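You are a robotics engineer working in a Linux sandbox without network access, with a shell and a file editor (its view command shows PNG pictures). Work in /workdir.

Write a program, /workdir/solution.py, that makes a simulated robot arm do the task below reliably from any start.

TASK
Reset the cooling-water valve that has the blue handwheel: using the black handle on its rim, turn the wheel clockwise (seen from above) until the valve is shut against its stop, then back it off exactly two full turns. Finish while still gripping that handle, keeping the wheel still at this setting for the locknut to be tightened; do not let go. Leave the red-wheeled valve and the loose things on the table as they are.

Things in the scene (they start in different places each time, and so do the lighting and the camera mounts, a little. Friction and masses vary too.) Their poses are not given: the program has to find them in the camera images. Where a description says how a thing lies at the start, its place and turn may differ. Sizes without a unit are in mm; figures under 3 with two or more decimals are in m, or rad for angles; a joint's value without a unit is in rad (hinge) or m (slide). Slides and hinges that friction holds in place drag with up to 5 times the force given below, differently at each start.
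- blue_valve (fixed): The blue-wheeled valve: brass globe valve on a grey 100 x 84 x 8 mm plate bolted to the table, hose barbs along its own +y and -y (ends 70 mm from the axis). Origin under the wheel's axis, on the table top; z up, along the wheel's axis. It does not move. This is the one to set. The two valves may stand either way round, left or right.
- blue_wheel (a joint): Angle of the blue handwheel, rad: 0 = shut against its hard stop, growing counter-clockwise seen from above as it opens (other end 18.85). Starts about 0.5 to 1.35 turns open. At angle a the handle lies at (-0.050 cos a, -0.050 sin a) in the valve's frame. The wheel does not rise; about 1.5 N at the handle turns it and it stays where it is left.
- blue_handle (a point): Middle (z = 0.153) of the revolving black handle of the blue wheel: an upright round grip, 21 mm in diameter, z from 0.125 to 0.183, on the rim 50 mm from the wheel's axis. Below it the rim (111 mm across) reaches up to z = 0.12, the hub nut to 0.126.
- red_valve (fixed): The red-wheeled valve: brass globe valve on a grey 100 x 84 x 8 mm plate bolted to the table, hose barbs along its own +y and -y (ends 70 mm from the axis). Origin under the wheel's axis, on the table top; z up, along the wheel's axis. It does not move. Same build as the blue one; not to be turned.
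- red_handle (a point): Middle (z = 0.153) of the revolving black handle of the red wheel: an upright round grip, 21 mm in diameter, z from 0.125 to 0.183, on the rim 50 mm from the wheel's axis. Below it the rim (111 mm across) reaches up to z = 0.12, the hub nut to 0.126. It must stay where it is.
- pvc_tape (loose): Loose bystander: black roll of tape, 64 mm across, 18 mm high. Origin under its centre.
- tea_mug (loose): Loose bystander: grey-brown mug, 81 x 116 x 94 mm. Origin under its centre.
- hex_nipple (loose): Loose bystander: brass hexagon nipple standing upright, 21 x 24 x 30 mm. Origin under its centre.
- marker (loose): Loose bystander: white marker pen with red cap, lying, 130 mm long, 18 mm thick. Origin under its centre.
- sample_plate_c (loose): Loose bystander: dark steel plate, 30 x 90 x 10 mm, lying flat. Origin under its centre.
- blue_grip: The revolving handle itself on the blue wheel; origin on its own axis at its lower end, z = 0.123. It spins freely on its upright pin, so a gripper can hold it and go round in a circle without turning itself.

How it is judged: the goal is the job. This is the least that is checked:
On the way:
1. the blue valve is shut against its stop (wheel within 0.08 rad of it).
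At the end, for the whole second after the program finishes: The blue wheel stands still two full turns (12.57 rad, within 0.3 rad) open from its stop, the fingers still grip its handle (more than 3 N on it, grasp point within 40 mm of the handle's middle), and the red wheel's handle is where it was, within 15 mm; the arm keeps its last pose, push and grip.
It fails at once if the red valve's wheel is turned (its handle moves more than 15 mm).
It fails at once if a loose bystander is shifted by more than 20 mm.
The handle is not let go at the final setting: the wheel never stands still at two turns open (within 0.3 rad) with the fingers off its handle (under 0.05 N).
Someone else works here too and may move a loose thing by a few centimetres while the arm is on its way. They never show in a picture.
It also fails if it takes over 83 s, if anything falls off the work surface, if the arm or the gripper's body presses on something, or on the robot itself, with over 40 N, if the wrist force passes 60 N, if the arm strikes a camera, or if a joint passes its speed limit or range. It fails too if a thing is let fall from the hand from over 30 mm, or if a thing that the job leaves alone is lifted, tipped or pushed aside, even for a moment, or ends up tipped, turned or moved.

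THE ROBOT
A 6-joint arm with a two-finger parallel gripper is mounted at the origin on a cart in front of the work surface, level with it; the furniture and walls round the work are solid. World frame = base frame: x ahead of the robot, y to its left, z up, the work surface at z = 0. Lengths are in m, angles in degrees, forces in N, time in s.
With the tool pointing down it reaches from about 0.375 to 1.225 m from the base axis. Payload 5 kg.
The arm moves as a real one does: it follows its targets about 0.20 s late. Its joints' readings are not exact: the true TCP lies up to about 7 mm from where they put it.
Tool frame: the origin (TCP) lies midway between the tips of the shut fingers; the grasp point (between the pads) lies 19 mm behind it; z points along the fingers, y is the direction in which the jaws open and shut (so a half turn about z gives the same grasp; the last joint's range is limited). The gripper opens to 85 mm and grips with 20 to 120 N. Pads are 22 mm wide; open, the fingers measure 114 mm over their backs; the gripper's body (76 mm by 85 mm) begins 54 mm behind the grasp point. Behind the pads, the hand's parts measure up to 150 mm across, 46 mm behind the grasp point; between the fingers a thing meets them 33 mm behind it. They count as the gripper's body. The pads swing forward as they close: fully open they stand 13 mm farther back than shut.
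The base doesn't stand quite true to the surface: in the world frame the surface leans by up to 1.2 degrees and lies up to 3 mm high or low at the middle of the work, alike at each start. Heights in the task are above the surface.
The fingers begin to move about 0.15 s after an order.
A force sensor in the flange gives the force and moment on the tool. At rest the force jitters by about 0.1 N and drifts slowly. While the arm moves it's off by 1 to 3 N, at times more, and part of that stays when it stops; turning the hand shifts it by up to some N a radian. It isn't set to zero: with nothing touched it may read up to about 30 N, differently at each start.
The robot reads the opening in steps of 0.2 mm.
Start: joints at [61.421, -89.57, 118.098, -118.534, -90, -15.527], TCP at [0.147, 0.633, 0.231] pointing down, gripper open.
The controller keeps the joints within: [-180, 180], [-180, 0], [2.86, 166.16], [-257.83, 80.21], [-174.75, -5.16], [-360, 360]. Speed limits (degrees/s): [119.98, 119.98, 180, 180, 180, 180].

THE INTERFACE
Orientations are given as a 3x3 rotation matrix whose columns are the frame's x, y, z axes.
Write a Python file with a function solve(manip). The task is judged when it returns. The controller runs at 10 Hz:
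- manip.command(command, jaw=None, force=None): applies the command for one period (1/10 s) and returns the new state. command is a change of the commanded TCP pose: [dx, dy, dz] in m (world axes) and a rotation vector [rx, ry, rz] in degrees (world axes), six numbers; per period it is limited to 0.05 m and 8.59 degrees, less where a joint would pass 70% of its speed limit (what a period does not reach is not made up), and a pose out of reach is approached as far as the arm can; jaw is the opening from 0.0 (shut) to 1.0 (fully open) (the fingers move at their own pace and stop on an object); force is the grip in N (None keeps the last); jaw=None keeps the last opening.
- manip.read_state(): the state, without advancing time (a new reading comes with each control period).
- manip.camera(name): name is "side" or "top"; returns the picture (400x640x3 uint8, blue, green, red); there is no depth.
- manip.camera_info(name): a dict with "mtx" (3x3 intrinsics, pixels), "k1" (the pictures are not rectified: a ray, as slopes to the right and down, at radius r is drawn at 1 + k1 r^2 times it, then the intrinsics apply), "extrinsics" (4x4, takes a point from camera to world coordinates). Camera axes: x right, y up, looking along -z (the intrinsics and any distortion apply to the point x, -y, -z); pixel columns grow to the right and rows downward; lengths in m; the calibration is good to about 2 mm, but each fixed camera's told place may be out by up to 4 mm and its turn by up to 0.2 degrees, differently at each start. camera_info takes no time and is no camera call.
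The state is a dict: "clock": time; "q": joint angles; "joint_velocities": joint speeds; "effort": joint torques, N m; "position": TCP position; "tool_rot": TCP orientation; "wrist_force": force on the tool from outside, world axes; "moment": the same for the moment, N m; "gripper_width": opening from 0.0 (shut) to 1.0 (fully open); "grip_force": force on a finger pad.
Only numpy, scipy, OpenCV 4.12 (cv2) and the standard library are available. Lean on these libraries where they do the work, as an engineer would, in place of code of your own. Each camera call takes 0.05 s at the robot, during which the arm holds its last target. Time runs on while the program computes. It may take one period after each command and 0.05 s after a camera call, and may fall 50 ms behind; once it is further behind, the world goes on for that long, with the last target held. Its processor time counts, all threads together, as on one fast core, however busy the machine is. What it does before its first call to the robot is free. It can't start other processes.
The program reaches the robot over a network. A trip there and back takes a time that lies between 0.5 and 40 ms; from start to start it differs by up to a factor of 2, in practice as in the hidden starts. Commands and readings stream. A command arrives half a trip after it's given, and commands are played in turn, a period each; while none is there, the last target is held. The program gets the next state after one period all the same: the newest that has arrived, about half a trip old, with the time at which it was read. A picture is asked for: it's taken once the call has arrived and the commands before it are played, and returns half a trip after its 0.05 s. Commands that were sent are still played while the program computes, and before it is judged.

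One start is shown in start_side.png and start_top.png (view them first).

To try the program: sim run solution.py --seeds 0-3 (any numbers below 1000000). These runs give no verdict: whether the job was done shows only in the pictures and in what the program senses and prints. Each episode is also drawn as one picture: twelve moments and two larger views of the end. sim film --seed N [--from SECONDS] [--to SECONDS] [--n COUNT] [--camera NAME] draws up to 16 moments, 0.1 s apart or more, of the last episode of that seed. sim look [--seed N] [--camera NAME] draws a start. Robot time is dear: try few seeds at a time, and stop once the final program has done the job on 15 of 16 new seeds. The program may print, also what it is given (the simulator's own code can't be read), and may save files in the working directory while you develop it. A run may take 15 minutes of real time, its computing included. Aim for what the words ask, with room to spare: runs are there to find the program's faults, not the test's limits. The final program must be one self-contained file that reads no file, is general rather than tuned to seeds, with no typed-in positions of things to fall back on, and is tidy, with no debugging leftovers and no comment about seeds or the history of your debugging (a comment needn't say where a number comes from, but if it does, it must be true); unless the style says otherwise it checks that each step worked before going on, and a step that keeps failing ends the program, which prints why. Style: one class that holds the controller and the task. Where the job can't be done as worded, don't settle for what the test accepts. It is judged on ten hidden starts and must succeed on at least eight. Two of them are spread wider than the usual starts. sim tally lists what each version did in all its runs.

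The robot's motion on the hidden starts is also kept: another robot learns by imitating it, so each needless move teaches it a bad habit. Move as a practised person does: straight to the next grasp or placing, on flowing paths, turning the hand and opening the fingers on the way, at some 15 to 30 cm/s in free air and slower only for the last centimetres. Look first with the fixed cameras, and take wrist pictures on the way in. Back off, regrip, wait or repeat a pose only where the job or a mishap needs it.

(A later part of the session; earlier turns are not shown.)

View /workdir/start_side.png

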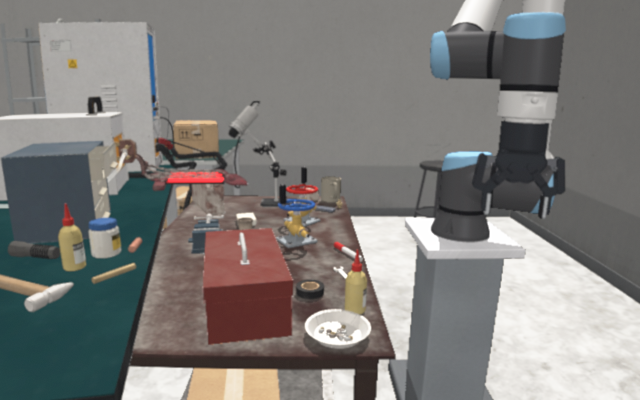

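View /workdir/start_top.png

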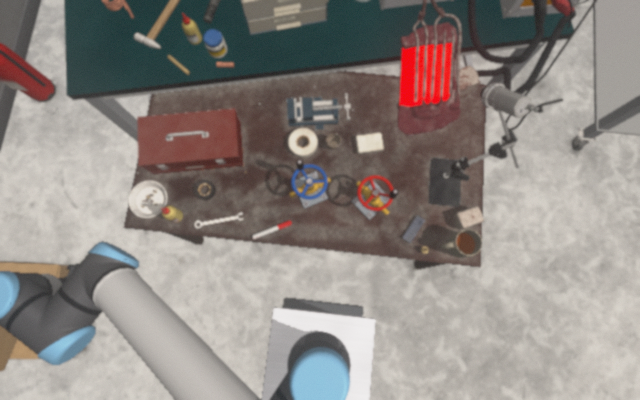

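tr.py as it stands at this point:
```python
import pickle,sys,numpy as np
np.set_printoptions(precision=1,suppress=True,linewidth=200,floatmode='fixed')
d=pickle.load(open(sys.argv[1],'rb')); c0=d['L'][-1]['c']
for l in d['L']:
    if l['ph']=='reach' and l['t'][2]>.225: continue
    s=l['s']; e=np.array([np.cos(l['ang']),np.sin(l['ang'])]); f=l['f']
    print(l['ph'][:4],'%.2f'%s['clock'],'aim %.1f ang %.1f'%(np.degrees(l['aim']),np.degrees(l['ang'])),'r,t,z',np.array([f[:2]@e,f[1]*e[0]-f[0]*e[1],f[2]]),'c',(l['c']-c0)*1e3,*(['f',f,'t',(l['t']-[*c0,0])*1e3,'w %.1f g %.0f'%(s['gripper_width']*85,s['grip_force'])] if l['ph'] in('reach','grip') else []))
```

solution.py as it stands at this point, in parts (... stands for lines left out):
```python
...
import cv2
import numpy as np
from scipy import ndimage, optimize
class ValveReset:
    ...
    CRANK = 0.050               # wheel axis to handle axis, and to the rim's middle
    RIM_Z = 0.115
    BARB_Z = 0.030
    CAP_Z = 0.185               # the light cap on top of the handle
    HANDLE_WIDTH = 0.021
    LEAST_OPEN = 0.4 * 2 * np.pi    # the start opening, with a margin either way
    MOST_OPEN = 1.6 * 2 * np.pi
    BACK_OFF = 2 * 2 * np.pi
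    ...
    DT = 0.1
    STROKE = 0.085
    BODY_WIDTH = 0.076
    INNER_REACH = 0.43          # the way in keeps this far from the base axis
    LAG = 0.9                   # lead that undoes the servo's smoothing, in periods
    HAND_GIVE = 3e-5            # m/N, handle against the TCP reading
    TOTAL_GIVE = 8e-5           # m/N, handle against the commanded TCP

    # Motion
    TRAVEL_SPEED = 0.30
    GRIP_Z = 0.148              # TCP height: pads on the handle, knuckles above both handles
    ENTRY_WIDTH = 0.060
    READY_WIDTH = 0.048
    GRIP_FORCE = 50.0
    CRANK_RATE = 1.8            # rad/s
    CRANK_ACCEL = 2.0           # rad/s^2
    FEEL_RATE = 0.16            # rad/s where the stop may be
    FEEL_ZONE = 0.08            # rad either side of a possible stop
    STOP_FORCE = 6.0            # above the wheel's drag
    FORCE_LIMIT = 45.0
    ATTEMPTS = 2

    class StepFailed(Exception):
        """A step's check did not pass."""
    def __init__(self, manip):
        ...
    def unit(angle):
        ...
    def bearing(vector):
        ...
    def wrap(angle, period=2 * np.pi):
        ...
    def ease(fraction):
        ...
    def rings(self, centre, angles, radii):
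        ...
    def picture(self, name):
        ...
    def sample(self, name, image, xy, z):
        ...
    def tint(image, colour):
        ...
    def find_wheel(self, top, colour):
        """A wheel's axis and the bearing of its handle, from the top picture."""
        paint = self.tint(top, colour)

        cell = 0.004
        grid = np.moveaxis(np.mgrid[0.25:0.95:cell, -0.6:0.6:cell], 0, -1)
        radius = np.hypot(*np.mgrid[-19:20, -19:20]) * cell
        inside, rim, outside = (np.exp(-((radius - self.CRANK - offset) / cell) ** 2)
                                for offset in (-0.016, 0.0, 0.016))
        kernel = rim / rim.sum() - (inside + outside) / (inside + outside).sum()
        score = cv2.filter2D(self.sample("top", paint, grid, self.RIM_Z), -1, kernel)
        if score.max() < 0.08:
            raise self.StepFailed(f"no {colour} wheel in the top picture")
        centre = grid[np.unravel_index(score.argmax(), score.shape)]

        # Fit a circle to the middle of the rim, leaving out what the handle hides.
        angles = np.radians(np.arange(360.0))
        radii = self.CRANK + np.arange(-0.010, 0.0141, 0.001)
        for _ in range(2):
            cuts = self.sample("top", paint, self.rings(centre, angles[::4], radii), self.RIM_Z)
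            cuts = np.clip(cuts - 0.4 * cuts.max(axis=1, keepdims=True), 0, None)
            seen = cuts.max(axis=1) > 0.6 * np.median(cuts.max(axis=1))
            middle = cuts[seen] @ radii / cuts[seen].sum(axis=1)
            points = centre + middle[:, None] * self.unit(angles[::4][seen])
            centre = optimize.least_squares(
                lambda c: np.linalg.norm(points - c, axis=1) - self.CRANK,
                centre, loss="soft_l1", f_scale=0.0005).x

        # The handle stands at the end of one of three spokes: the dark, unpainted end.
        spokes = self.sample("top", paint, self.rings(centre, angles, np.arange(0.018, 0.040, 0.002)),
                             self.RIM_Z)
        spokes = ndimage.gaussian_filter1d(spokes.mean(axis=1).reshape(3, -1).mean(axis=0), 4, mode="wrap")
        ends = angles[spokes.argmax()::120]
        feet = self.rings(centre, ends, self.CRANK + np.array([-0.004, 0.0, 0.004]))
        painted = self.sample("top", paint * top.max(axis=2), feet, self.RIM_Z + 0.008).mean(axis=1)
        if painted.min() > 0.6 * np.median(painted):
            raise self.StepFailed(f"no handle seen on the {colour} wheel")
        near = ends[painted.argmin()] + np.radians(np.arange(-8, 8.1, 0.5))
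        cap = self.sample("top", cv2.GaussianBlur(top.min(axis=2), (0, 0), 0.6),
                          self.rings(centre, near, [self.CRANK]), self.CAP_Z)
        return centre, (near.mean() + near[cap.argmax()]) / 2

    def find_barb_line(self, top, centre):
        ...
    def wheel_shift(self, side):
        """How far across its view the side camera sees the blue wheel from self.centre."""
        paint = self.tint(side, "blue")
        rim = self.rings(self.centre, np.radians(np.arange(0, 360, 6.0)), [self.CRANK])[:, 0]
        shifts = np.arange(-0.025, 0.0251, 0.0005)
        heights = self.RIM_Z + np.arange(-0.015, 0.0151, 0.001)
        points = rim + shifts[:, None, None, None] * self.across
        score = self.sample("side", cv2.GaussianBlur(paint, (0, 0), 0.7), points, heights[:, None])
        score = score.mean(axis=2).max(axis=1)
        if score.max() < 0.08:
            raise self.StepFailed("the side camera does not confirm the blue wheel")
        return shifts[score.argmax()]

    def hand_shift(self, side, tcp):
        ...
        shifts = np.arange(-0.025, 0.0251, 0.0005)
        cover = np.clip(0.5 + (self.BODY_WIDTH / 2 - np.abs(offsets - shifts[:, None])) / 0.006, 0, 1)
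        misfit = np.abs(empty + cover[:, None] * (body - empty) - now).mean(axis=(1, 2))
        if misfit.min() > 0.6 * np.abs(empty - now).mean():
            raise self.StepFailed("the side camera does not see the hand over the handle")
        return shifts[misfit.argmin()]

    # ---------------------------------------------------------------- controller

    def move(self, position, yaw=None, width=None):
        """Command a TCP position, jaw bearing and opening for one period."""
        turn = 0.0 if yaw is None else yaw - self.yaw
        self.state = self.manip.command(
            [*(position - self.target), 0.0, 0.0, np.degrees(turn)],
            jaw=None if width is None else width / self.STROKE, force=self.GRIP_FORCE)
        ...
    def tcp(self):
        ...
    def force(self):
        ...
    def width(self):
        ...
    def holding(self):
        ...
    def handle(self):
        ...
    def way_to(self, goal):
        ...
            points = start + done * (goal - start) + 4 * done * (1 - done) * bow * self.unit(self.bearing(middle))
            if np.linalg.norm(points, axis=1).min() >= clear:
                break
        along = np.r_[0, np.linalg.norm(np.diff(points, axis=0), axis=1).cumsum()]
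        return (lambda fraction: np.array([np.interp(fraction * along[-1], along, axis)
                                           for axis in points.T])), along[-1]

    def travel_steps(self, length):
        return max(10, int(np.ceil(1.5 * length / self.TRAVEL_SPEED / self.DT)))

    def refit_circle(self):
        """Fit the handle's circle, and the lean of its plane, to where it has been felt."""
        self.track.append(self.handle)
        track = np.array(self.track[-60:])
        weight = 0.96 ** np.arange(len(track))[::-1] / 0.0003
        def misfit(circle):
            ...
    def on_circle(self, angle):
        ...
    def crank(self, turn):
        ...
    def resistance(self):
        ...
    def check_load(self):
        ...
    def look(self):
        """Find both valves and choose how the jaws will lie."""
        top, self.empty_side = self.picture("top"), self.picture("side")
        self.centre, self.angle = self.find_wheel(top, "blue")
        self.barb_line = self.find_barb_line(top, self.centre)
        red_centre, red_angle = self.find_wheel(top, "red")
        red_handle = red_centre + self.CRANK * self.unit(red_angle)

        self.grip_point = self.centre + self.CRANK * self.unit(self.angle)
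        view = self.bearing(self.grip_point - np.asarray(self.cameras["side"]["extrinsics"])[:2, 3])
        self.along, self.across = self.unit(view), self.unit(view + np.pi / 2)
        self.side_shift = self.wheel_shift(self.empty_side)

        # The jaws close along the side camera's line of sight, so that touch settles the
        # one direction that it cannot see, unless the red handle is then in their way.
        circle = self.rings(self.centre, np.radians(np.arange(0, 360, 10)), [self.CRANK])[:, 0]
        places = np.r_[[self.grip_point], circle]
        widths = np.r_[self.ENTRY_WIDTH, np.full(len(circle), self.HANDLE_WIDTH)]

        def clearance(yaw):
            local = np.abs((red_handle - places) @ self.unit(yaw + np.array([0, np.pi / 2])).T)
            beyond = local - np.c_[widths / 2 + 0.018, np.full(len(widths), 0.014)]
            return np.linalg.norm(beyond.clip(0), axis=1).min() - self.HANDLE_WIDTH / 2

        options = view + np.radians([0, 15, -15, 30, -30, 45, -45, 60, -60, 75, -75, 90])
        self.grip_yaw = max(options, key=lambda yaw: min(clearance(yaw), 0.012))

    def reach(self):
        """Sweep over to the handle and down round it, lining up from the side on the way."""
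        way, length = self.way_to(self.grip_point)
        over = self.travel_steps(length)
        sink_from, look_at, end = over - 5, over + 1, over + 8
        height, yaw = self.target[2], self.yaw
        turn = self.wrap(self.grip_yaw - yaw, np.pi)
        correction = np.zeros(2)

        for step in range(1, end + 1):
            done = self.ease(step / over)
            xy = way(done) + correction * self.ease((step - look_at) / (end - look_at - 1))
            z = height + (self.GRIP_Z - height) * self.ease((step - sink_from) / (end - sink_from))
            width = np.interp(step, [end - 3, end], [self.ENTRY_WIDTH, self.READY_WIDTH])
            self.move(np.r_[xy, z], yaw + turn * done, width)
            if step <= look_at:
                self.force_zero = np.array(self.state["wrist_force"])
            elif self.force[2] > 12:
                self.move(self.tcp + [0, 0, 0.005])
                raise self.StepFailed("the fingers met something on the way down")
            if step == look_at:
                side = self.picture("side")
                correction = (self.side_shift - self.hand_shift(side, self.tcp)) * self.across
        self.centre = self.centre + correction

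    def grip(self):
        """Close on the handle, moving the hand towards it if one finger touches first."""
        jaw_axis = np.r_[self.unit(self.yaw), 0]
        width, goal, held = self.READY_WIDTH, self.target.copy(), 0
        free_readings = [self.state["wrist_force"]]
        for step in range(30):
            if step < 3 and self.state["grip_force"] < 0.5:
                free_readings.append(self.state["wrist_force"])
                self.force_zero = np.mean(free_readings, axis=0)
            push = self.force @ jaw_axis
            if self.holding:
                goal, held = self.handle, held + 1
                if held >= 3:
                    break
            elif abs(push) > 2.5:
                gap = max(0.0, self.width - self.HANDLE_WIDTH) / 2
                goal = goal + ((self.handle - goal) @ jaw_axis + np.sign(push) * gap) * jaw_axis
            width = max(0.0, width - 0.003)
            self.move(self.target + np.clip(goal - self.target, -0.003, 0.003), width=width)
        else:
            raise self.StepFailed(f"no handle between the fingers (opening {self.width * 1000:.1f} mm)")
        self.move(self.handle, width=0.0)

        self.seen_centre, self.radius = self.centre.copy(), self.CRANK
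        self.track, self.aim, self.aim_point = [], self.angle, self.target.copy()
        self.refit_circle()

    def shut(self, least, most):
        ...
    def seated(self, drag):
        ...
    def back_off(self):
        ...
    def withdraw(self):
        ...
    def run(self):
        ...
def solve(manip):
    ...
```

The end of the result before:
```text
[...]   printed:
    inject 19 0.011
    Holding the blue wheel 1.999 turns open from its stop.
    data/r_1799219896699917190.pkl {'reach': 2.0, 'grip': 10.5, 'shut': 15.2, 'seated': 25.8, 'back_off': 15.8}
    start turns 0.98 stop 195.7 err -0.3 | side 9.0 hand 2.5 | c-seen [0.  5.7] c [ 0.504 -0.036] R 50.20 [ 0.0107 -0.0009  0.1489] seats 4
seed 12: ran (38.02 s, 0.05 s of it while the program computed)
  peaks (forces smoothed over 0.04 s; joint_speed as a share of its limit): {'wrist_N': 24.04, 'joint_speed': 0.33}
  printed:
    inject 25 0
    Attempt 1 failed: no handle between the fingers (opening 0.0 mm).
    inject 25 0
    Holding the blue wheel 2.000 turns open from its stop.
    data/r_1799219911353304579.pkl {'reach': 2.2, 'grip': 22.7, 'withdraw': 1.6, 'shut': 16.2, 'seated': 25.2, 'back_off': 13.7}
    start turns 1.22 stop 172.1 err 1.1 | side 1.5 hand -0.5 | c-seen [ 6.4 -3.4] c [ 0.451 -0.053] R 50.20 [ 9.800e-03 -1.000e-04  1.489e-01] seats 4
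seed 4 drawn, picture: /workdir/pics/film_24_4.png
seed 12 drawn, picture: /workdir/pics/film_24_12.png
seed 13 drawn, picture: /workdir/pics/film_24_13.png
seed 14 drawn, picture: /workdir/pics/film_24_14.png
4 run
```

```bash
cd /workdir; for f in 1799219899708157150 1799219896699917190; do python3 tr.py data/r_$f.pkl | sed 's/  */ /g' | grep -v reac | head -42; echo; done; python3 tr.py data/r_1799219911353304579.pkl | sed 's/  */ /g' | grep -A14 grip | cut -c1-130| head -90
```

```text
grip 6.08 aim 0.0 ang 260.0 r,t,z [ 0.2 0.1 -0.5] c [ 5.4 -10.0] f [ 0.1 -0.2 -0.5] t [ -3.3 -59.3 148.0] w 50.6 g 0
grip 6.17 aim 0.0 ang 260.0 r,t,z [-0.2 0.1 0.0] c [ 5.4 -10.0] f [0.1 0.2 0.0] t [ -3.3 -59.3 148.0] w 46.6 g 0
grip 6.28 aim 0.0 ang 260.0 r,t,z [-0.0 -0.1 0.6] c [ 5.4 -10.0] f [-0.0 0.1 0.6] t [ -3.3 -59.3 148.0] w 43.7 g 0
grip 6.38 aim 0.0 ang 260.0 r,t,z [0.1 0.2 0.5] c [ 5.4 -10.0] f [ 0.2 -0.2 0.5] t [ -3.3 -59.3 148.0] w 40.6 g 0
grip 6.47 aim 0.0 ang 260.0 r,t,z [-19.5 -5.6 17.8] c [ 5.4 -10.0] f [-2.1 20.2 17.8] t [ -3.3 -59.3 148.0] w 37.7 g 11
grip 6.58 aim 0.0 ang 260.0 r,t,z [-31.8 -6.3 25.6] c [ 5.4 -10.0] f [-0.7 32.5 25.6] t [ -3.8 -56.3 148.0] w 34.9 g 17
grip 6.67 aim 0.0 ang 260.0 r,t,z [-32.6 -7.7 27.6] c [ 5.4 -10.0] f [-1.9 33.5 27.6] t [ -3.8 -53.3 148.0] w 32.0 g 18
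grip 6.78 aim 0.0 ang 260.0 r,t,z [-23.5 -5.0 22.9] c [ 5.4 -10.0] f [-0.9 24.0 22.9] t [ -3.8 -50.5 148.0] w 28.9 g 13
grip 6.88 aim 0.0 ang 260.0 r,t,z [-12.7 -2.3 13.4] c [ 5.4 -10.0] f [-0.1 12.9 13.4] t [ -3.7 -50.6 148.0] w 25.8 g 7
grip 6.97 aim 0.0 ang 260.0 r,t,z [-11.4 -2.0 10.9] c [ 5.4 -10.0] f [-0.0 11.5 10.9] t [ -3.8 -50.5 148.0] w 22.7 g 6
grip 7.08 aim 0.0 ang 260.0 r,t,z [-13.1 -2.4 18.2] c [ 5.4 -10.0] f [-0.1 13.3 18.2] t [ -3.8 -50.5 148.0] w 20.1 g 34
grip 7.17 aim 0.0 ang 260.0 r,t,z [-7.5 -1.7 11.8] c [ 5.4 -10.0] f [-0.4 7.6 11.8] t [ -3.3 -50.2 149.0] w 19.8 g 50
grip 7.28 aim 0.0 ang 260.0 r,t,z [-3.7 0.5 4.6] c [ 5.4 -10.0] f [1.1 3.6 4.6] t [ -3.3 -50.2 149.0] w 19.8 g 49
grip 7.38 aim 0.0 ang 260.0 r,t,z [-1.2 1.6 0.4] c [ 5.4 -10.0] f [1.8 0.9 0.4] t [ -3.2 -50.2 148.9] w 19.8 g 49
shut 7.47 aim 258.9 ang 260.1 r,t,z [-0.1 2.2 -0.9] c [ 5.4 -1.0]
shut 7.58 aim 257.3 ang 260.1 r,t,z [ 1.4 5.5 -4.3] c [ 5.4 -1.0]
shut 7.67 aim 255.4 ang 259.7 r,t,z [ 3.1 5.6 -4.9] c [ 5.4 -1.0]
shut 7.78 aim 253.6 ang 258.8 r,t,z [ 5.2 6.1 -5.7] c [ 5.0 -1.0]
shut 7.88 aim 252.3 ang 258.0 r,t,z [ 6.7 5.1 -6.3] c [ 4.0 -0.9]
shut 7.97 aim 251.1 ang 257.3 r,t,z [ 8.2 5.0 -6.6] c [ 2.8 -0.8]
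shut 8.07 aim 249.6 ang 256.2 r,t,z [ 8.0 4.9 -6.5] c [ 1.7 -0.7]
shut 8.18 aim 247.2 ang 254.4 r,t,z [ 7.1 5.0 -6.3] c [ 1.0 -0.6]
shut 8.28 aim 244.1 ang 252.2 r,t,z [ 5.4 4.7 -5.8] c [ 0.5 -0.5]
shut 8.38 aim 240.2 ang 249.5 r,t,z [ 4.6 5.4 -5.5] c [ 0.2 -0.5]
shut 8.47 aim 235.4 ang 246.2 r,t,z [ 3.7 5.1 -5.4] c [-0.0 -0.5]
shut 8.57 aim 229.7 ang 242.3 r,t,z [ 2.9 5.2 -5.2] c [-0.2 -0.4]
shut 8.68 aim 223.0 ang 237.7 r,t,z [ 2.7 5.6 -4.8] c [-0.3 -0.4]
shut 8.78 aim 215.0 ang 232.2 r,t,z [ 1.5 5.5 -4.8] c [-0.3 -0.4]
shut 8.88 aim 205.8 ang 225.7 r,t,z [ 1.7 5.3 -4.7] c [-0.3 -0.4]
shut 8.97 aim 195.5 ang 218.0 r,t,z [ 2.1 5.2 -4.0] c [-0.3 -0.4]
shut 9.07 aim 185.2 ang 209.3 r,t,z [ 2.2 5.2 -2.4] c [-0.3 -0.4]
shut 9.18 aim 174.9 ang 199.4 r,t,z [ 3.0 4.8 -1.2] c [-0.3 -0.4]
shut 9.28 aim 164.5 ang 189.0 r,t,z [3.3 5.2 0.2] c [-0.3 -0.4]
shut 9.38 aim 154.2 ang 178.7 r,t,z [3.7 4.7 1.6] c [-0.3 -0.4]
shut 9.47 aim 143.9 ang 168.3 r,t,z [4.6 4.6 3.7] c [-0.3 -0.4]
shut 9.57 aim 133.6 ang 158.0 r,t,z [4.9 4.3 4.7] c [-0.3 -0.4]
shut 9.68 aim 123.3 ang 147.7 r,t,z [5.3 4.6 5.3] c [-0.3 -0.4]
shut 9.78 aim 113.0 ang 137.4 r,t,z [5.6 4.1 5.6] c [-0.3 -0.4]
shut 9.88 aim 102.8 ang 127.1 r,t,z [4.9 3.9 4.1] c [-0.3 -0.3]
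shut 9.97 aim 92.5 ang 116.8 r,t,z [5.1 4.2 3.5] c [-0.2 -0.3]
shut 10.07 aim 82.2 ang 106.6 r,t,z [5.5 4.1 3.2] c [-0.2 -0.2]
shut 10.18 aim 72.0 ang 96.4 r,t,z [5.4 3.8 2.5] c [-0.1 -0.2]

grip 4.92 aim 0.0 ang 190.3 r,t,z [-0.1 -0.3 0.2] c [-0.0 -5.7] f [0.0 0.3 0.2] t [-49.2 -14.6 148.0] w 49.7 g 0
grip 5.03 aim 0.0 ang 190.3 r,t,z [ 0.8 -0.2 0.3] c [-0.0 -5.7] f [-0.8 0.0 0.3] t [-49.2 -14.6 148.0] w 45.9 g 0
grip 5.12 aim 0.0 ang 190.3 r,t,z [ 0.2 -0.2 0.6] c [-0.0 -5.7] f [-0.2 0.2 0.6] t [-49.2 -14.6 148.0] w 43.0 g 0
grip 5.22 aim 0.0 ang 190.3 r,t,z [ 0.1 -0.1 0.4] c [-0.0 -5.7] f [-0.1 0.0 0.4] t [-49.2 -14.6 148.0] w 39.9 g 0
grip 5.33 aim 0.0 ang 190.3 r,t,z [ 0.4 -0.1 0.4] c [-0.0 -5.7] f [-0.4 0.0 0.4] t [-49.2 -14.6 148.0] w 36.8 g 0
grip 5.42 aim 0.0 ang 190.3 r,t,z [ 0.3 -0.1 0.2] c [-0.0 -5.7] f [-0.3 0.1 0.2] t [-49.2 -14.6 148.0] w 33.9 g 0
grip 5.53 aim 0.0 ang 190.3 r,t,z [-2.2 -4.9 4.9] c [-0.0 -5.7] f [1.2 5.3 4.9] t [-49.2 -14.6 148.0] w 31.1 g 2
grip 5.62 aim 0.0 ang 190.3 r,t,z [-1.9 -4.8 4.9] c [-0.0 -5.7] f [1.0 5.1 4.9] t [-49.0 -11.6 148.0] w 27.9 g 3
grip 5.72 aim 0.0 ang 190.3 r,t,z [-2.6 -5.5 4.9] c [-0.0 -5.7] f [1.6 5.8 4.9] t [-49.0 -10.7 148.0] w 24.8 g 2
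grip 5.83 aim 0.0 ang 190.3 r,t,z [-2.0 -6.4 4.5] c [-0.0 -5.7] f [0.8 6.7 4.5] t [-49.1 -11.4 148.0] w 22.0 g 3
grip 5.92 aim 0.0 ang 190.3 r,t,z [ 2.2 -2.3 10.0] c [-0.0 -5.7] f [-2.6 1.9 10.0] t [-49.1 -11.5 148.0] w 19.6 g 51
grip 6.03 aim 0.0 ang 190.3 r,t,z [ 1.3 -1.1 5.4] c [-0.0 -5.7] f [-1.5 0.8 5.4] t [-49.0 -11.5 148.4] w 19.6 g 50
grip 6.12 aim 0.0 ang 190.3 r,t,z [-0.2 -0.0 1.6] c [-0.0 -5.7] f [0.2 0.0 1.6] t [-48.9 -11.5 148.4] w 19.6 g 50
grip 6.22 aim 0.0 ang 190.3 r,t,z [-1.1 0.7 -0.7] c [-0.0 -5.7] f [ 1.2 -0.5 -0.7] t [-48.9 -11.5 148.4] w 19.6 g 49
shut 6.33 aim 186.1 ang 187.2 r,t,z [-0.7 1.7 -0.9] c [ 0.7 -5.3]
shut 6.42 aim 184.4 ang 187.2 r,t,z [ 0.1 5.9 -2.8] c [ 0.7 -5.3]
shut 6.53 aim 182.5 ang 186.9 r,t,z [ 2.3 5.9 -0.9] c [ 0.7 -5.2]
shut 6.62 aim 181.2 ang 186.3 r,t,z [5.4 5.5 1.7] c [ 0.6 -4.5]
shut 6.72 aim 180.8 ang 186.2 r,t,z [7.9 5.6 3.2] c [ 0.3 -3.0]
shut 6.83 aim 179.8 ang 185.5 r,t,z [8.2 6.0 2.9] c [ 0.1 -1.8]
shut 6.92 aim 177.9 ang 184.0 r,t,z [6.6 5.9 2.4] c [-0.0 -1.2]
shut 7.03 aim 175.1 ang 181.9 r,t,z [5.1 5.3 1.1] c [-0.1 -0.9]
shut 7.12 aim 171.8 ang 179.5 r,t,z [4.0 5.9 0.5] c [-0.1 -0.7]
shut 7.22 aim 167.7 ang 176.7 r,t,z [3.2 5.6 0.6] c [-0.1 -0.6]
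shut 7.33 aim 162.8 ang 173.3 r,t,z [3.3 5.2 1.2] c [-0.1 -0.6]
shut 7.42 aim 157.1 ang 169.3 r,t,z [4.1 5.9 1.6] c [-0.1 -0.5]
shut 7.53 aim 150.3 ang 164.7 r,t,z [4.9 5.8 3.1] c [-0.2 -0.4]
shut 7.62 aim 142.4 ang 159.2 r,t,z [5.6 5.5 3.6] c [-0.2 -0.4]
shut 7.72 aim 133.3 ang 152.6 r,t,z [6.0 5.1 4.7] c [-0.2 -0.3]
shut 7.83 aim 123.1 ang 145.0 r,t,z [7.3 4.6 7.1] c [-0.2 -0.2]
shut 7.92 aim 112.8 ang 136.2 r,t,z [8.6 4.4 8.0] c [-0.1 -0.2]
shut 8.03 aim 102.6 ang 126.3 r,t,z [8.4 4.4 8.1] c [-0.1 -0.1]
shut 8.12 aim 92.3 ang 116.0 r,t,z [7.9 4.9 7.2] c [-0.1 -0.0]
shut 8.22 aim 82.0 ang 105.6 r,t,z [6.8 5.3 5.8] c [-0.1 0.1]
shut 8.32 aim 71.8 ang 95.4 r,t,z [6.4 5.6 5.4] c [-0.0 0.1]
shut 8.43 aim 61.5 ang 85.1 r,t,z [5.0 6.1 4.4] c [0.0 0.2]
shut 8.53 aim 52.4 ang 74.8 r,t,z [2.7 5.2 3.9] c [0.1 0.2]
shut 8.62 aim 44.5 ang 64.5 r,t,z [0.7 6.1 3.7] c [0.1 0.2]
shut 8.72 aim 37.7 ang 55.0 r,t,z [0.0 6.0 4.5] c [0.1 0.2]
shut 8.82 aim 32.6 ang 46.7 r,t,z [-1.7 6.1 6.0] c [0.1 0.2]
shut 8.93 aim 28.9 ang 39.6 r,t,z [-2.4 6.1 5.6] c [0.1 0.2]
shut 9.03 aim 26.0 ang 34.0 r,t,z [-1.9 6.3 5.1] c [0.1 0.2]

grip 5.27 aim 0.0 ang 251.5 r,t,z [-0.1 0.8 0.1] c [23.5 1.7] f [ 0.8 -0.2 0.1] t [ 7.6 -45.7 148.0] w 49.7 g 0
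grip 5.37 aim 0.0 ang 251.5 r,t,z [ 0.5 0.1 -0.2] c [23.5 1.7] f [-0.0 -0.5 -0.2] t [ 7.6 -45.7 148.0] w 45.9 g 0
grip 5.47 aim 0.0 ang 251.5 r,t,z [ 0.3 -0.1 0.2] c [23.5 1.7] f [-0.2 -0.2 0.2] t [ 7.6 -45.7 148.0] w 43.0 g 0
grip 5.57 aim 0.0 ang 251.5 r,t,z [ 0.1 -0.1 0.5] c [23.5 1.7] f [-0.1 -0.1 0.5] t [ 7.6 -45.7 148.0] w 39.9 g 0
grip 5.67 aim 0.0 ang 251.5 r,t,z [0.3 0.2 0.0] c [23.5 1.7] f [ 0.1 -0.4 0.0] t [ 7.6 -45.7 148.0] w 36.8 g 0
grip 5.77 aim 0.0 ang 251.5 r,t,z [ 0.3 -0.2 0.2] c [23.5 1.7] f [-0.2 -0.3 0.2] t [ 7.6 -45.7 148.0] w 33.9 g 0
grip 5.87 aim 0.0 ang 251.5 r,t,z [0.5 0.4 0.1] c [23.5 1.7] f [ 0.2 -0.6 0.1] t [ 7.6 -45.7 148.0] w 30.8 g 0
grip 5.97 aim 0.0 ang 251.5 r,t,z [0.2 0.2 0.3] c [23.5 1.7] f [ 0.1 -0.3 0.3] t [ 7.6 -45.7 148.0] w 27.9 g 0
grip 6.07 aim 0.0 ang 251.5 r,t,z [0.1 0.2 0.3] c [23.5 1.7] f [ 0.1 -0.1 0.3] t [ 7.6 -45.7 148.0] w 24.8 g 0
grip 6.17 aim 0.0 ang 251.5 r,t,z [0.2 0.1 0.2] c [23.5 1.7] f [ 0.1 -0.2 0.2] t [ 7.6 -45.7 148.0] w 22.0 g 0
grip 6.27 aim 0.0 ang 251.5 r,t,z [0.3 0.2 0.3] c [23.5 1.7] f [ 0.1 -0.3 0.3] t [ 7.6 -45.7 148.0] w 18.9 g 0
grip 6.37 aim 0.0 ang 251.5 r,t,z [0.2 0.2 0.4] c [23.5 1.7] f [ 0.1 -0.3 0.4] t [ 7.6 -45.7 148.0] w 16.0 g 0
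grip 6.47 aim 0.0 ang 251.5 r,t,z [0.1 0.0 0.4] c [23.5 1.7] f [-0.0 -0.1 0.4] t [ 7.6 -45.7 148.0] w 12.9 g 0
grip 6.57 aim 0.0 ang 251.5 r,t,z [0.3 0.2 0.3] c [23.5 1.7] f [ 0.1 -0.4 0.3] t [ 7.6 -45.7 148.0] w 9.8 g 0
grip 6.67 aim 0.0 ang 251.5 r,t,z [0.3 0.4 0.2] c [23.5 1.7] f [ 0.3 -0.4 0.2] t [ 7.6 -45.7 148.0] w 6.9 g 0
grip 6.77 aim 0.0 ang 251.5 r,t,z [0.3 0.3 0.4] c [23.5 1.7] f [ 0.2 -0.4 0.4] t [ 7.6 -45.7 148.0] w 3.8 g 0
grip 6.87 aim 0.0 ang 251.5 r,t,z [0.6 0.1 0.2] c [23.5 1.7] f [-0.1 -0.7 0.2] t [ 7.6 -45.7 148.0] w 1.0 g 0
grip 6.97 aim 0.0 ang 251.5 r,t,z [0.4 0.3 0.5] c [23.5 1.7] f [ 0.2 -0.4 0.5] t [ 7.6 -45.7 148.0] w 0.0 g 0
grip 7.07 aim 0.0 ang 251.5 r,t,z [0.3 0.3 0.3] c [23.5 1.7] f [ 0.2 -0.4 0.3] t [ 7.6 -45.7 148.0] w 0.0 g 0
grip 7.17 aim 0.0 ang 251.5 r,t,z [ 0.2 -0.0 0.3] c [23.5 1.7] f [-0.1 -0.2 0.3] t [ 7.6 -45.7 148.0] w 0.0 g 0
grip 7.27 aim 0.0 ang 251.5 r,t,z [0.3 0.1 0.3] c [23.5 1.7] f [-0.0 -0.3 0.3] t [ 7.6 -45.7 148.0] w 0.0 g 0
grip 7.37 aim 0.0 ang 251.5 r,t,z [0.2 0.0 0.2] c [23.5 1.7] f [-0.0 -0.2 0.2] t [ 7.6 -45.7 148.0] w 0.0 g 0
grip 7.47 aim 0.0 ang 251.5 r,t,z [0.6 0.5 0.2] c [23.5 1.7] f [ 0.2 -0.7 0.2] t [ 7.6 -45.7 148.0] w 0.0 g 0
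grip 7.57 aim 0.0 ang 251.5 r,t,z [0.3 0.4 0.4] c [23.5 1.7] f [ 0.3 -0.4 0.4] t [ 7.6 -45.7 148.0] w 0.0 g 0
grip 7.67 aim 0.0 ang 251.5 r,t,z [0.4 0.1 0.5] c [23.5 1.7] f [-0.0 -0.4 0.5] t [ 7.6 -45.7 148.0] w 0.0 g 0
grip 7.77 aim 0.0 ang 251.5 r,t,z [0.4 0.3 0.3] c [23.5 1.7] f [ 0.1 -0.5 0.3] t [ 7.6 -45.7 148.0] w 0.0 g 0
grip 7.87 aim 0.0 ang 251.5 r,t,z [0.2 0.2 0.4] c [23.5 1.7] f [ 0.2 -0.2 0.4] t [ 7.6 -45.7 148.0] w 0.0 g 0
grip 7.97 aim 0.0 ang 251.5 r,t,z [0.2 0.3 0.4] c [23.5 1.7] f [ 0.3 -0.3 0.4] t [ 7.6 -45.7 148.0] w 0.0 g 0
grip 8.07 aim 0.0 ang 251.5 r,t,z [0.4 0.4 0.3] c [23.5 1.7] f [ 0.2 -0.5 0.3] t [ 7.6 -45.7 148.0] w 0.0 g 0
grip 8.17 aim 0.0 ang 251.5 r,t,z [0.1 0.3 0.6] c [23.5 1.7] f [ 0.3 -0.2 0.6] t [ 7.6 -45.7 148.0] w 0.0 g 0
with 8.27 aim 0.0 ang 251.5 r,t,z [0.2 0.4 0.3] c [23.5 1.7]
with 8.37 aim 0.0 ang 251.5 r,t,z [0.3 0.1 0.6] c [23.5 1.7]
with 8.47 aim 0.0 ang 251.5 r,t,z [0.3 0.5 0.4] c [23.5 1.7]
with 8.57 aim 0.0 ang 251.5 r,t,z [0.1 0.2 0.5] c [23.5 1.7]
with 8.67 aim 0.0 ang 251.5 r,t,z [0.4 0.1 0.3] c [23.5 1.7]
with 8.77 aim 0.0 ang 251.5 r,t,z [ 0.2 0.1 -0.5] c [23.5 1.7]
with 8.87 aim 0.0 ang 251.5 r,t,z [ 0.2 -0.2 -1.1] c [23.5 1.7]
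with 8.97 aim 0.0 ang 251.5 r,t,z [ 0.3 -0.0 -0.7] c [23.5 1.7]
with 9.07 aim 0.0 ang 251.5 r,t,z [-0.7 0.7 -0.2] c [23.5 1.7]
with 9.17 aim 0.0 ang 251.5 r,t,z [ 0.7 0.8 -0.6] c [23.5 1.7]
with 9.27 aim 0.0 ang 251.5 r,t,z [-0.4 0.4 0.0] c [23.5 1.7]
with 9.37 aim 0.0 ang 251.5 r,t,z [-0.2 -0.2 -0.6] c [23.5 1.7]
with 9.47 aim 0.0 ang 251.5 r,t,z [0.5 0.2 0.7] c [23.5 1.7]
with 9.57 aim 0.0 ang 251.5 r,t,z [0.2 0.2 0.0] c [23.5 1.7]
--
grip 18.69 aim 0.0 ang 251.5 r,t,z [0.1 0.3 0.4] c [-6.4 3.4] f [ 0.3 -0.2 0.4] t [-22.3 -44.1 148.0] w 49.7 g 0
grip 18.79 aim 0.0 ang 251.5 r,t,z [-0.1 0.1 -0.2] c [-6.4 3.4] f [ 0.1 0.1 -0.2] t [-22.3 -44.1 148.0] w 45.9 g 0
grip 18.89 aim 0.0 ang 251.5 r,t,z [ 0.1 -0.2 0.1] c [-6.4 3.4] f [-0.2 -0.0 0.1] t [-22.3 -44.1 148.0] w 43.0 g 0
grip 18.99 aim 0.0 ang 251.5 r,t,z [-0.1 -0.1 0.2] c [-6.4 3.4] f [-0.1 0.1 0.2] t [-22.3 -44.1 148.0] w 39.9 g 0
grip 19.09 aim 0.0 ang 251.5 r,t,z [ 0.0 -0.1 0.3] c [-6.4 3.4] f [-0.1 -0.0 0.3] t [-22.3 -44.1 148.0] w 36.8 g 0
grip 19.19 aim 0.0 ang 251.5 r,t,z [-0.2 -0.1 0.3] c [-6.4 3.4] f [-0.0 0.2 0.3] t [-22.3 -44.1 148.0] w 33.9 g 0
grip 19.29 aim 0.0 ang 251.5 r,t,z [-0.2 -0.1 0.3] c [-6.4 3.4] f [-0.1 0.2 0.3] t [-22.3 -44.1 148.0] w 30.8 g 0
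grip 19.39 aim 0.0 ang 251.5 r,t,z [0.1 0.1 0.6] c [-6.4 3.4] f [ 0.1 -0.1 0.6] t [-22.3 -44.1 148.0] w 27.9 g 0
grip 19.49 aim 0.0 ang 251.5 r,t,z [16.2 3.8 2.1] c [-6.4 3.4] f [ -1.5 -16.6 2.1] t [-22.3 -44.1 148.0] w 25.1 g 8
grip 19.59 aim 0.0 ang 251.5 r,t,z [22.3 4.3 0.2] c [-6.4 3.4] f [ -3.0 -22.5 0.2] t [-22.5 -46.9 148.0] w 22.2 g 11
grip 19.69 aim 0.0 ang 251.5 r,t,z [ 0.7 -2.7 10.1] c [-6.4 3.4] f [-2.8 0.2 10.1] t [-22.4 -46.3 148.0] w 19.6 g 51
grip 19.79 aim 0.0 ang 251.5 r,t,z [-6.9 -2.3 9.1] c [-6.4 3.4] f [-0.0 7.3 9.1] t [-22.2 -45.5 148.7] w 19.6 g 50
grip 19.89 aim 0.0 ang 251.5 r,t,z [-5.0 0.2 3.2] c [-6.4 3.4] f [1.7 4.6 3.2] t [-22.1 -45.7 148.7] w 19.6 g 50
grip 19.99 aim 0.0 ang 251.5 r,t,z [-2.5 1.4 -0.8] c [-6.4 3.4] f [ 2.1 1.9 -0.8] t [-22.0 -45.6 148.6] w 19.6 g 49
shut 20.09 aim 250.9 ang 252.1 r,t,z [-1.4 2.1 -1.9] c [-6.6 2.0]
shut 20.19 aim 249.3 ang 252.1 r,t,z [-1.7 3.6 -2.5] c [-6.6 2.0]
shut 20.29 aim 247.3 ang 251.4 r,t,z [-3.3 4.1 -2.7] c [-6.6 2.0]
shut 20.39 aim 244.5 ang 249.5 r,t,z [-5.8 4.6 -2.9] c [-6.2 1.9]
shut 20.49 aim 240.4 ang 246.5 r,t,z [-8.3 5.1 -3.5] c [-5.2 1.6]
shut 20.59 aim 235.0 ang 242.6 r,t,z [-10.4 4.7 -3.7] c [-3.9 1.1]
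shut 20.69 aim 228.8 ang 238.3 r,t,z [-11.2 4.8 -4.5] c [-2.7 0.6]
shut 20.79 aim 221.9 ang 233.6 r,t,z [-11.2 5.4 -5.4] c [-1.8 0.2]
shut 20.89 aim 214.2 ang 228.3 r,t,z [-10.0 5.1 -6.5] c [-1.2 -0.1]
shut 20.99 aim 205.6 ang 222.3 r,t,z [-8.3 4.9 -6.2] c [-0.8 -0.3]
shut 21.09 aim 196.2 ang 215.4 r,t,z [-5.7 4.7 -4.9] c [-0.6 -0.4]
shut 21.19 aim 185.7 ang 207.5 r,t,z [-1.7 3.8 -3.7] c [-0.5 -0.5]
shut 21.29 aim 175.4 ang 198.5 r,t,z [ 1.0 3.8 -0.6] c [-0.5 -0.5]
shut 21.39 aim 165.0 ang 188.6 r,t,z [3.1 2.9 1.8] c [-0.4 -0.6]
```

```bash
cd /workdir; python3 - <<'E'
s=open('solution.py').read()
def rep(a,b):
    global s
    assert s.count(a)==1,a
    s=s.replace(a,b)
rep("""        self.side_shift = self.wheel_shift(self.empty_side)

        # The jaws close along the side camera's line of sight, so that touch settles the
        # one direction that it cannot see, unless the red handle is then in their way.
""","""
        # A pad that pushes at a slant to the spoke rolls the handle towards its edge, so the
        # jaws close along the spoke or square to it: whichever is nearer the side camera's
        # line of sight, the direction it cannot measure.  Keeping off the red handle comes first.
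""")
rep("options = view + np.radians([0, 15, -15, 30, -30, 45, -45, 60, -60, 75, -75, 90])",
"""best = view + self.wrap(self.angle - view, np.pi / 2)
        options = best + np.radians([0, 90, 20, -20, 70, -70, 45, -45])""")
rep("""                side = self.picture("side")
                correction = (self.side_shift - self.hand_shift(side, self.tcp)) * self.across
""","""                correction = self.line_up()
""")
rep("""    # ---------------------------------------------------------------- controller
""","""    def line_up(self):
        \"\"\"The move across the side camera's view that puts the hand over the handle.\"\"\"
        side = self.picture("side")
        try:
            return (self.wheel_shift(self.empty_side) - self.hand_shift(side, self.tcp)) * self.across
        except self.StepFailed as failure:
            print(f"Going by the top camera alone: {failure}.")
            return np.zeros(2)

    # ---------------------------------------------------------------- controller
""")
rep("""        if score.max() < 0.08:
            raise self.StepFailed(f"no {""","""        if score.max() < 0.10:
            raise self.StepFailed(f"no {""")
a=s.index("        for step in range(30):"); b=s.index("        self.move(self.handle, width=0.0)")
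s=s[:a]+"""        for step in range(40):
            if step < 3 and self.state["grip_force"] < 0.5:
                free_readings.append(self.state["wrist_force"])
                self.force_zero = np.mean(free_readings, axis=0)
            push = self.force @ jaw_axis
            gap = (self.width - self.HANDLE_WIDTH) / 2
            if self.holding:
                goal, held = self.handle, held + 1
            elif abs(push) > 2.5:
                offset = (self.handle - goal) @ jaw_axis + np.sign(push) * max(0.0, gap)
                goal = goal + offset * jaw_axis
            if held >= 3 or gap < -0.003:
                break
            if abs(push) < 10 or gap < 0.001:
                width = max(0.0, width - 0.003)
            self.move(self.target + np.clip(goal - self.target, -0.005, 0.005), width=width)
        if not self.holding:
            raise self.StepFailed(f"no handle between the fingers (opening {self.width * 1000:.1f} mm)")
"""+s[b:]
open('solution.py','w').write(s)
s=open('tail.txt').read()
s=s.replace(",side=s.side_shift)",",side=s.wheel_shift(s.empty_side))").replace("'seats',","'a0 %.0f yaw %.0f'%(np.degrees(n['a0']),np.degrees(v.yaw)),'seats',")
open('tail.txt','w').write(s)
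E
cat > stress.txt <<'E'
_look=ValveReset.look
def look(s):
    _look(s)
    key=int(round(np.degrees(s.angle)/10))
    d={26:.010,13:-.009,25:-.006,4:.007,5:.007}.get(key,0)
    s.centre=s.centre+d*s.along; s.grip_point=s.grip_point+d*s.along
    print('inject',key,d)
ValveReset.look=look
E
cat solution.py tail.txt stress.txt > dev.py; sim run dev.py --seeds 13,4,12,15
```

```text
seed 13: ran (26.3 s, 0.12 s of it while the program computed)
  peaks (forces smoothed over 0.04 s; joint_speed as a share of its limit): {'wrist_N': 38.97, 'joint_speed': 0.34}
  printed:
    inject 26 0.01
    Holding the blue wheel 1.999 turns open from its stop.
    data/r_1799220127006670371.pkl {'reach': 2.0, 'grip': 41.3, 'shut': 18.5, 'seated': 26.9, 'back_off': 14.7}
    start turns 1.32 stop 143.5 err 1.0 | side -4.5 hand -4.0 | c-seen [ 1.5 10.3] c [ 0.602 -0.157] R 50.08 [ 0.0123 -0.0006  0.1484] a0 260 yaw -100 seats 4
seed 4: ran (23.24 s, 0.19 s of it while the program computed)
  peaks (forces smoothed over 0.04 s; joint_speed as a share of its limit): {'wrist_N': 23.31, 'joint_speed': 0.29}
  printed:
    inject 13 -0.009
    Holding the blue wheel 2.000 turns open from its stop.
    data/r_1799220129177413137.pkl {'reach': 1.9, 'grip': 25.8, 'shut': 12.8, 'seated': 23.6, 'back_off': 14.7}
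    start turns 0.96 stop 146.5 err 0.5 | side 6.0 hand 0.5 | c-seen [ 5.1 -5.7] c [0.534 0.133] R 50.13 [0.0124 0.0013 0.1486] a0 132 yaw -48 seats 4
seed 12: ran (25.14 s, 0.2 s of it while the program computed)
  peaks (forces smoothed over 0.04 s; joint_speed as a share of its limit): {'wrist_N': 23.31, 'joint_speed': 0.38}
  printed:
    inject 25 -0.006
    Holding the blue wheel 2.000 turns open from its stop.
    data/r_1799220128697268666.pkl {'reach': 1.7, 'grip': 28.4, 'shut': 15.1, 'seated': 24.3, 'back_off': 14.0}
    start turns 1.22 stop 172.1 err 1.1 | side 1.5 hand -0.5 | c-seen [-2.2 -7.9] c [ 0.443 -0.051] R 50.21 [ 0.0096 -0.0003  0.1486] a0 252 yaw 72 seats 4
seed 15: ran (20.81 s, 0.25 s of it while the program computed)
  peaks (forces smoothed over 0.04 s; joint_speed as a share of its limit): {'wrist_N': 32.36, 'joint_speed': 0.33}
  printed:
    inject 4 0.007
    Holding the blue wheel 2.000 turns open from its stop.
    data/r_1799220121704309829.pkl {'reach': 2.1, 'grip': 10.6, 'shut': 22.6, 'seated': 33.4, 'back_off': 16.7}
    start turns 0.57 stop 198.7 err 0.7 | side -2.0 hand -4.5 | c-seen [-1.5  0.9] c [ 0.518 -0.118] R 50.21 [ 1.090e-02 -1.000e-04  1.477e-01] a0 44 yaw -46 seats 4
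seed 4 drawn, picture: /workdir/pics/film_28_4.png
seed 12 drawn, picture: /workdir/pics/film_28_12.png
seed 13 drawn, picture: /workdir/pics/film_28_13.png
seed 15 drawn, picture: /workdir/pics/film_28_15.png
4 run
```

```bash
cd /workdir; python3 tr.py data/r_1799220127006670371.pkl | sed 's/  */ /g' | grep grip; python3 tr.py data/r_1799220121704309829.pkl | sed 's/  */ /g' | grep -B6 -A4 seat
python3 - <<'E'
s=open('solution.py').read()
def rep(a,b):
    global s
    assert s.count(a)==1,a
    s=s.replace(a,b)
rep("FEEL_RATE = 0.16","FEEL_RATE = 0.13"); rep("FEEL_ZONE = 0.08","FEEL_ZONE = 0.06")
rep("""                offset = (self.handle - goal) @ jaw_axis + np.sign(push) * max(0.0, gap)
                goal = goal + offset * jaw_axis
""","""                goal = self.handle + np.sign(push) * max(0.0, gap) * jaw_axis
""")
rep("width = max(0.0, width - 0.003)","width = max(0.0, width - self.CLOSE_SPEED * self.DT)")
rep("    GRIP_FORCE = 50.0\n","    CLOSE_SPEED = 0.024\n    GRIP_FORCE = 50.0\n")
rep("    TRAVEL_SPEED = 0.30\n","    TRAVEL_SPEED = 0.30\n    TURN_SPEED = 1.0            # rad/s\n")
rep("""        over = self.travel_steps(length)
        sink_from, look_at, end = over - 5, over + 1, over + 8
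        height, yaw = self.target[2], self.yaw
        turn = self.wrap(self.grip_yaw - yaw, np.pi)
""","""        height, yaw = self.target[2], self.yaw
        # Of the two equal grasps, favour the one that turns the hand the way the arm swings.
        bias = (self.bearing(self.grip_point) - self.bearing(self.target)) / 2
        turn = bias + self.wrap(self.grip_yaw - yaw - bias, np.pi)
        over = self.travel_steps(length, turn)
        sink_from, look_at, end = over - 5, over + 1, over + 8
""")
rep("""    def travel_steps(self, length):
        return max(10, int(np.ceil(1.5 * length / self.TRAVEL_SPEED / self.DT)))
""","""    def travel_steps(self, length, turn=0.0):
        \"\"\"Periods for an eased move, whose top speed is 1.5 times its mean.\"\"\"
        duration = 1.5 * max(length / self.TRAVEL_SPEED, abs(turn) / self.TURN_SPEED)
        return max(10, int(np.ceil(duration / self.DT)))
""")
open('solution.py','w').write(s)
E
cat solution.py tail.txt > dev.py; sim run dev.py --seeds 100-103
```

```text
grip 6.07 aim 0.0 ang 260.0 r,t,z [ 0.6 0.5 -0.4] c [ -1.5 -10.3] f [ 0.4 -0.6 -0.4] t [-10.2 -59.5 148.0] w 50.6 g 0
grip 6.17 aim 0.0 ang 260.0 r,t,z [-0.3 -0.1 -0.1] c [ -1.5 -10.3] f [-0.0 0.3 -0.1] t [-10.2 -59.5 148.0] w 46.6 g 0
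grip 6.27 aim 0.0 ang 260.0 r,t,z [-0.3 -0.2 0.1] c [ -1.5 -10.3] f [-0.1 0.3 0.1] t [-10.2 -59.5 148.0] w 43.7 g 0
grip 6.37 aim 0.0 ang 260.0 r,t,z [ 0.1 -0.3 1.0] c [ -1.5 -10.3] f [-0.3 0.0 1.0] t [-10.2 -59.5 148.0] w 40.6 g 1
grip 6.47 aim 0.0 ang 260.0 r,t,z [-21.0 -0.1 15.8] c [ -1.5 -10.3] f [ 3.6 20.7 15.8] t [-10.2 -59.5 148.0] w 37.7 g 11
grip 6.57 aim 0.0 ang 260.0 r,t,z [-34.3 1.0 23.0] c [ -1.5 -10.3] f [ 6.9 33.6 23.0] t [ -8.5 -54.5 148.0] w 34.9 g 18
grip 6.67 aim 0.0 ang 260.0 r,t,z [-16.8 0.7 14.4] c [ -1.5 -10.3] f [ 3.6 16.5 14.4] t [ -8.5 -50.3 148.0] w 33.2 g 9
grip 6.77 aim 0.0 ang 260.0 r,t,z [ 0.6 -0.7 -0.7] c [ -1.5 -10.3] f [-0.8 -0.4 -0.7] t [ -8.5 -50.0 148.0] w 33.0 g 0
grip 6.87 aim 0.0 ang 260.0 r,t,z [ 1.0 -0.1 -0.5] c [ -1.5 -10.3] f [-0.3 -1.0 -0.5] t [ -8.5 -50.0 148.0] w 33.0 g 0
grip 6.97 aim 0.0 ang 260.0 r,t,z [ 0.9 -0.2 -0.5] c [ -1.5 -10.3] f [-0.4 -0.8 -0.5] t [ -8.5 -50.0 148.0] w 31.5 g 0
grip 7.07 aim 0.0 ang 260.0 r,t,z [ 0.8 0.2 -0.4] c [ -1.5 -10.3] f [ 0.0 -0.9 -0.4] t [ -8.5 -50.0 148.0] w 28.7 g 0
grip 7.17 aim 0.0 ang 260.0 r,t,z [ 0.6 0.3 -0.3] c [ -1.5 -10.3] f [ 0.2 -0.6 -0.3] t [ -8.5 -50.0 148.0] w 25.6 g 0
grip 7.27 aim 0.0 ang 260.0 r,t,z [ 0.8 0.6 -0.4] c [ -1.5 -10.3] f [ 0.4 -0.9 -0.4] t [ -8.5 -50.0 148.0] w 22.7 g 0
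grip 7.37 aim 0.0 ang 260.0 r,t,z [-5.0 -0.7 7.6] c [ -1.5 -10.3] f [0.2 5.1 7.6] t [ -8.5 -50.0 148.0] w 20.1 g 35
grip 7.47 aim 0.0 ang 260.0 r,t,z [-3.9 -1.2 4.3] c [ -1.5 -10.3] f [-0.5 4.0 4.3] t [ -8.4 -49.7 148.3] w 19.8 g 50
grip 7.57 aim 0.0 ang 260.0 r,t,z [-2.2 -0.5 2.0] c [ -1.5 -10.3] f [-0.1 2.3 2.0] t [ -8.4 -49.7 148.3] w 19.8 g 50
grip 7.67 aim 0.0 ang 260.0 r,t,z [-0.5 0.5 0.2] c [ -1.5 -10.3] f [0.6 0.4 0.2] t [ -8.4 -49.7 148.2] w 19.8 g 50
shut 10.28 aim -159.3 ang -156.8 r,t,z [-0.7 4.7 -3.0] c [-0.1 -0.0]
shut 10.38 aim -160.2 ang -157.7 r,t,z [-0.3 4.9 -3.3] c [-0.1 -0.0]
shut 10.47 aim -161.1 ang -158.6 r,t,z [-0.5 4.9 -3.3] c [-0.1 -0.0]
shut 10.57 aim -162.1 ang -159.5 r,t,z [-0.5 5.1 -3.1] c [-0.1 -0.0]
shut 10.68 aim -163.0 ang -160.4 r,t,z [-0.7 7.6 -4.4] c [-0.1 -0.0]
shut 10.78 aim -163.9 ang -161.3 r,t,z [ -2.1 18.1 -13.4] c [-0.1 -0.0]
seat 10.88 aim -162.6 ang -161.4 r,t,z [ -3.1 26.6 -20.0] c [-0.1 -0.1]
seat 10.97 aim -162.6 ang -161.5 r,t,z [ -2.4 23.8 -18.1] c [-0.0 -0.1]
seat 11.07 aim -162.7 ang -161.4 r,t,z [ -1.2 18.2 -13.0] c [-0.0 -0.1]
seat 11.18 aim -162.7 ang -161.4 r,t,z [ -0.4 16.0 -10.5] c [-0.0 -0.1]
back 11.28 aim -161.5 ang -161.3 r,t,z [-0.3 14.2 -8.8] c [-0.0 -0.1]
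back 11.38 aim -159.2 ang -161.3 r,t,z [ 1.4 4.5 -1.4] c [-0.0 -0.1]
back 11.47 aim -155.8 ang -161.3 r,t,z [ 3.0 -3.3 5.9] c [-0.1 -0.1]
back 11.57 aim -151.2 ang -160.2 r,t,z [ 3.7 -3.9 6.3] c [-0.1 -0.1]
seed 100: ran (20.33 s, 0.06 s of it while the program computed)
  peaks (forces smoothed over 0.04 s; joint_speed as a share of its limit): {'wrist_N': 28.42, 'joint_speed': 0.28}
  printed:
    Holding the blue wheel 2.000 turns open from its stop.
    data/r_1799220252915731008.pkl {'reach': 2.1, 'grip': 5.0, 'shut': 19.8, 'seated': 29.0, 'back_off': 14.6}
    start turns 0.67 stop 146.2 err 0.2 | side 4.0 hand 1.5 | c-seen [-2.1  4.1] c [0.527 0.114] R 50.13 [0.0123 0.0015 0.1476] a0 27 yaw -63 seats 4
seed 101: ran (20.59 s)
  peaks (forces smoothed over 0.04 s; joint_speed as a share of its limit): {'wrist_N': 32.0, 'joint_speed': 0.31}
  printed:
    Holding the blue wheel 1.999 turns open from its stop.
    data/r_1799220249944975744.pkl {'reach': 1.3, 'grip': 7.1, 'shut': 22.4, 'seated': 32.4, 'back_off': 17.0}
    start turns 0.70 stop 215.0 err -0.5 | side -1.0 hand -3.5 | c-seen [-0.6 -0.5] c [0.501 0.046] R 50.23 [ 1.140e-02 -1.000e-04  1.482e-01] a0 106 yaw -75 seats 4
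seed 102: ran (26.45 s)
  peaks (forces smoothed over 0.04 s; joint_speed as a share of its limit): {'wrist_N': 20.84, 'joint_speed': 0.34}
  printed:
    Holding the blue wheel 1.999 turns open from its stop.
    data/r_1799220261704596100.pkl {'reach': 2.2, 'grip': 22.7, 'shut': 14.7, 'seated': 21.5, 'back_off': 13.9}
    start turns 1.32 stop 163.3 err 0.8 | side -4.0 hand -2.5 | c-seen [ 0.1 -3.9] c [ 0.515 -0.213] R 50.13 [ 0.0108 -0.001   0.1486] a0 278 yaw -82 seats 4
seed 103: ran (22.43 s, 0.08 s of it while the program computed)
  peaks (forces smoothed over 0.04 s; joint_speed as a share of its limit): {'wrist_N': 24.18, 'joint_speed': 0.33}
  printed:
    Holding the blue wheel 2.000 turns open from its stop.
    data/r_1799220252614185098.pkl {'reach': 1.8, 'grip': 19.1, 'shut': 18.0, 'seated': 25.1, 'back_off': 13.2}
    start turns 0.88 stop 167.3 err 2.8 | side -0.5 hand -1.5 | c-seen [ 4.5 -9. ] c [ 0.459 -0.247] R 50.17 [ 1.030e-02 -1.000e-04  1.491e-01] a0 123 yaw -57 seats 4
seed 100 drawn, picture: /workdir/pics/film_32_100.png
seed 101 drawn, picture: /workdir/pics/film_32_101.png
seed 102 drawn, picture: /workdir/pics/film_32_102.png
seed 103 drawn, picture: /workdir/pics/film_32_103.png
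4 run
```

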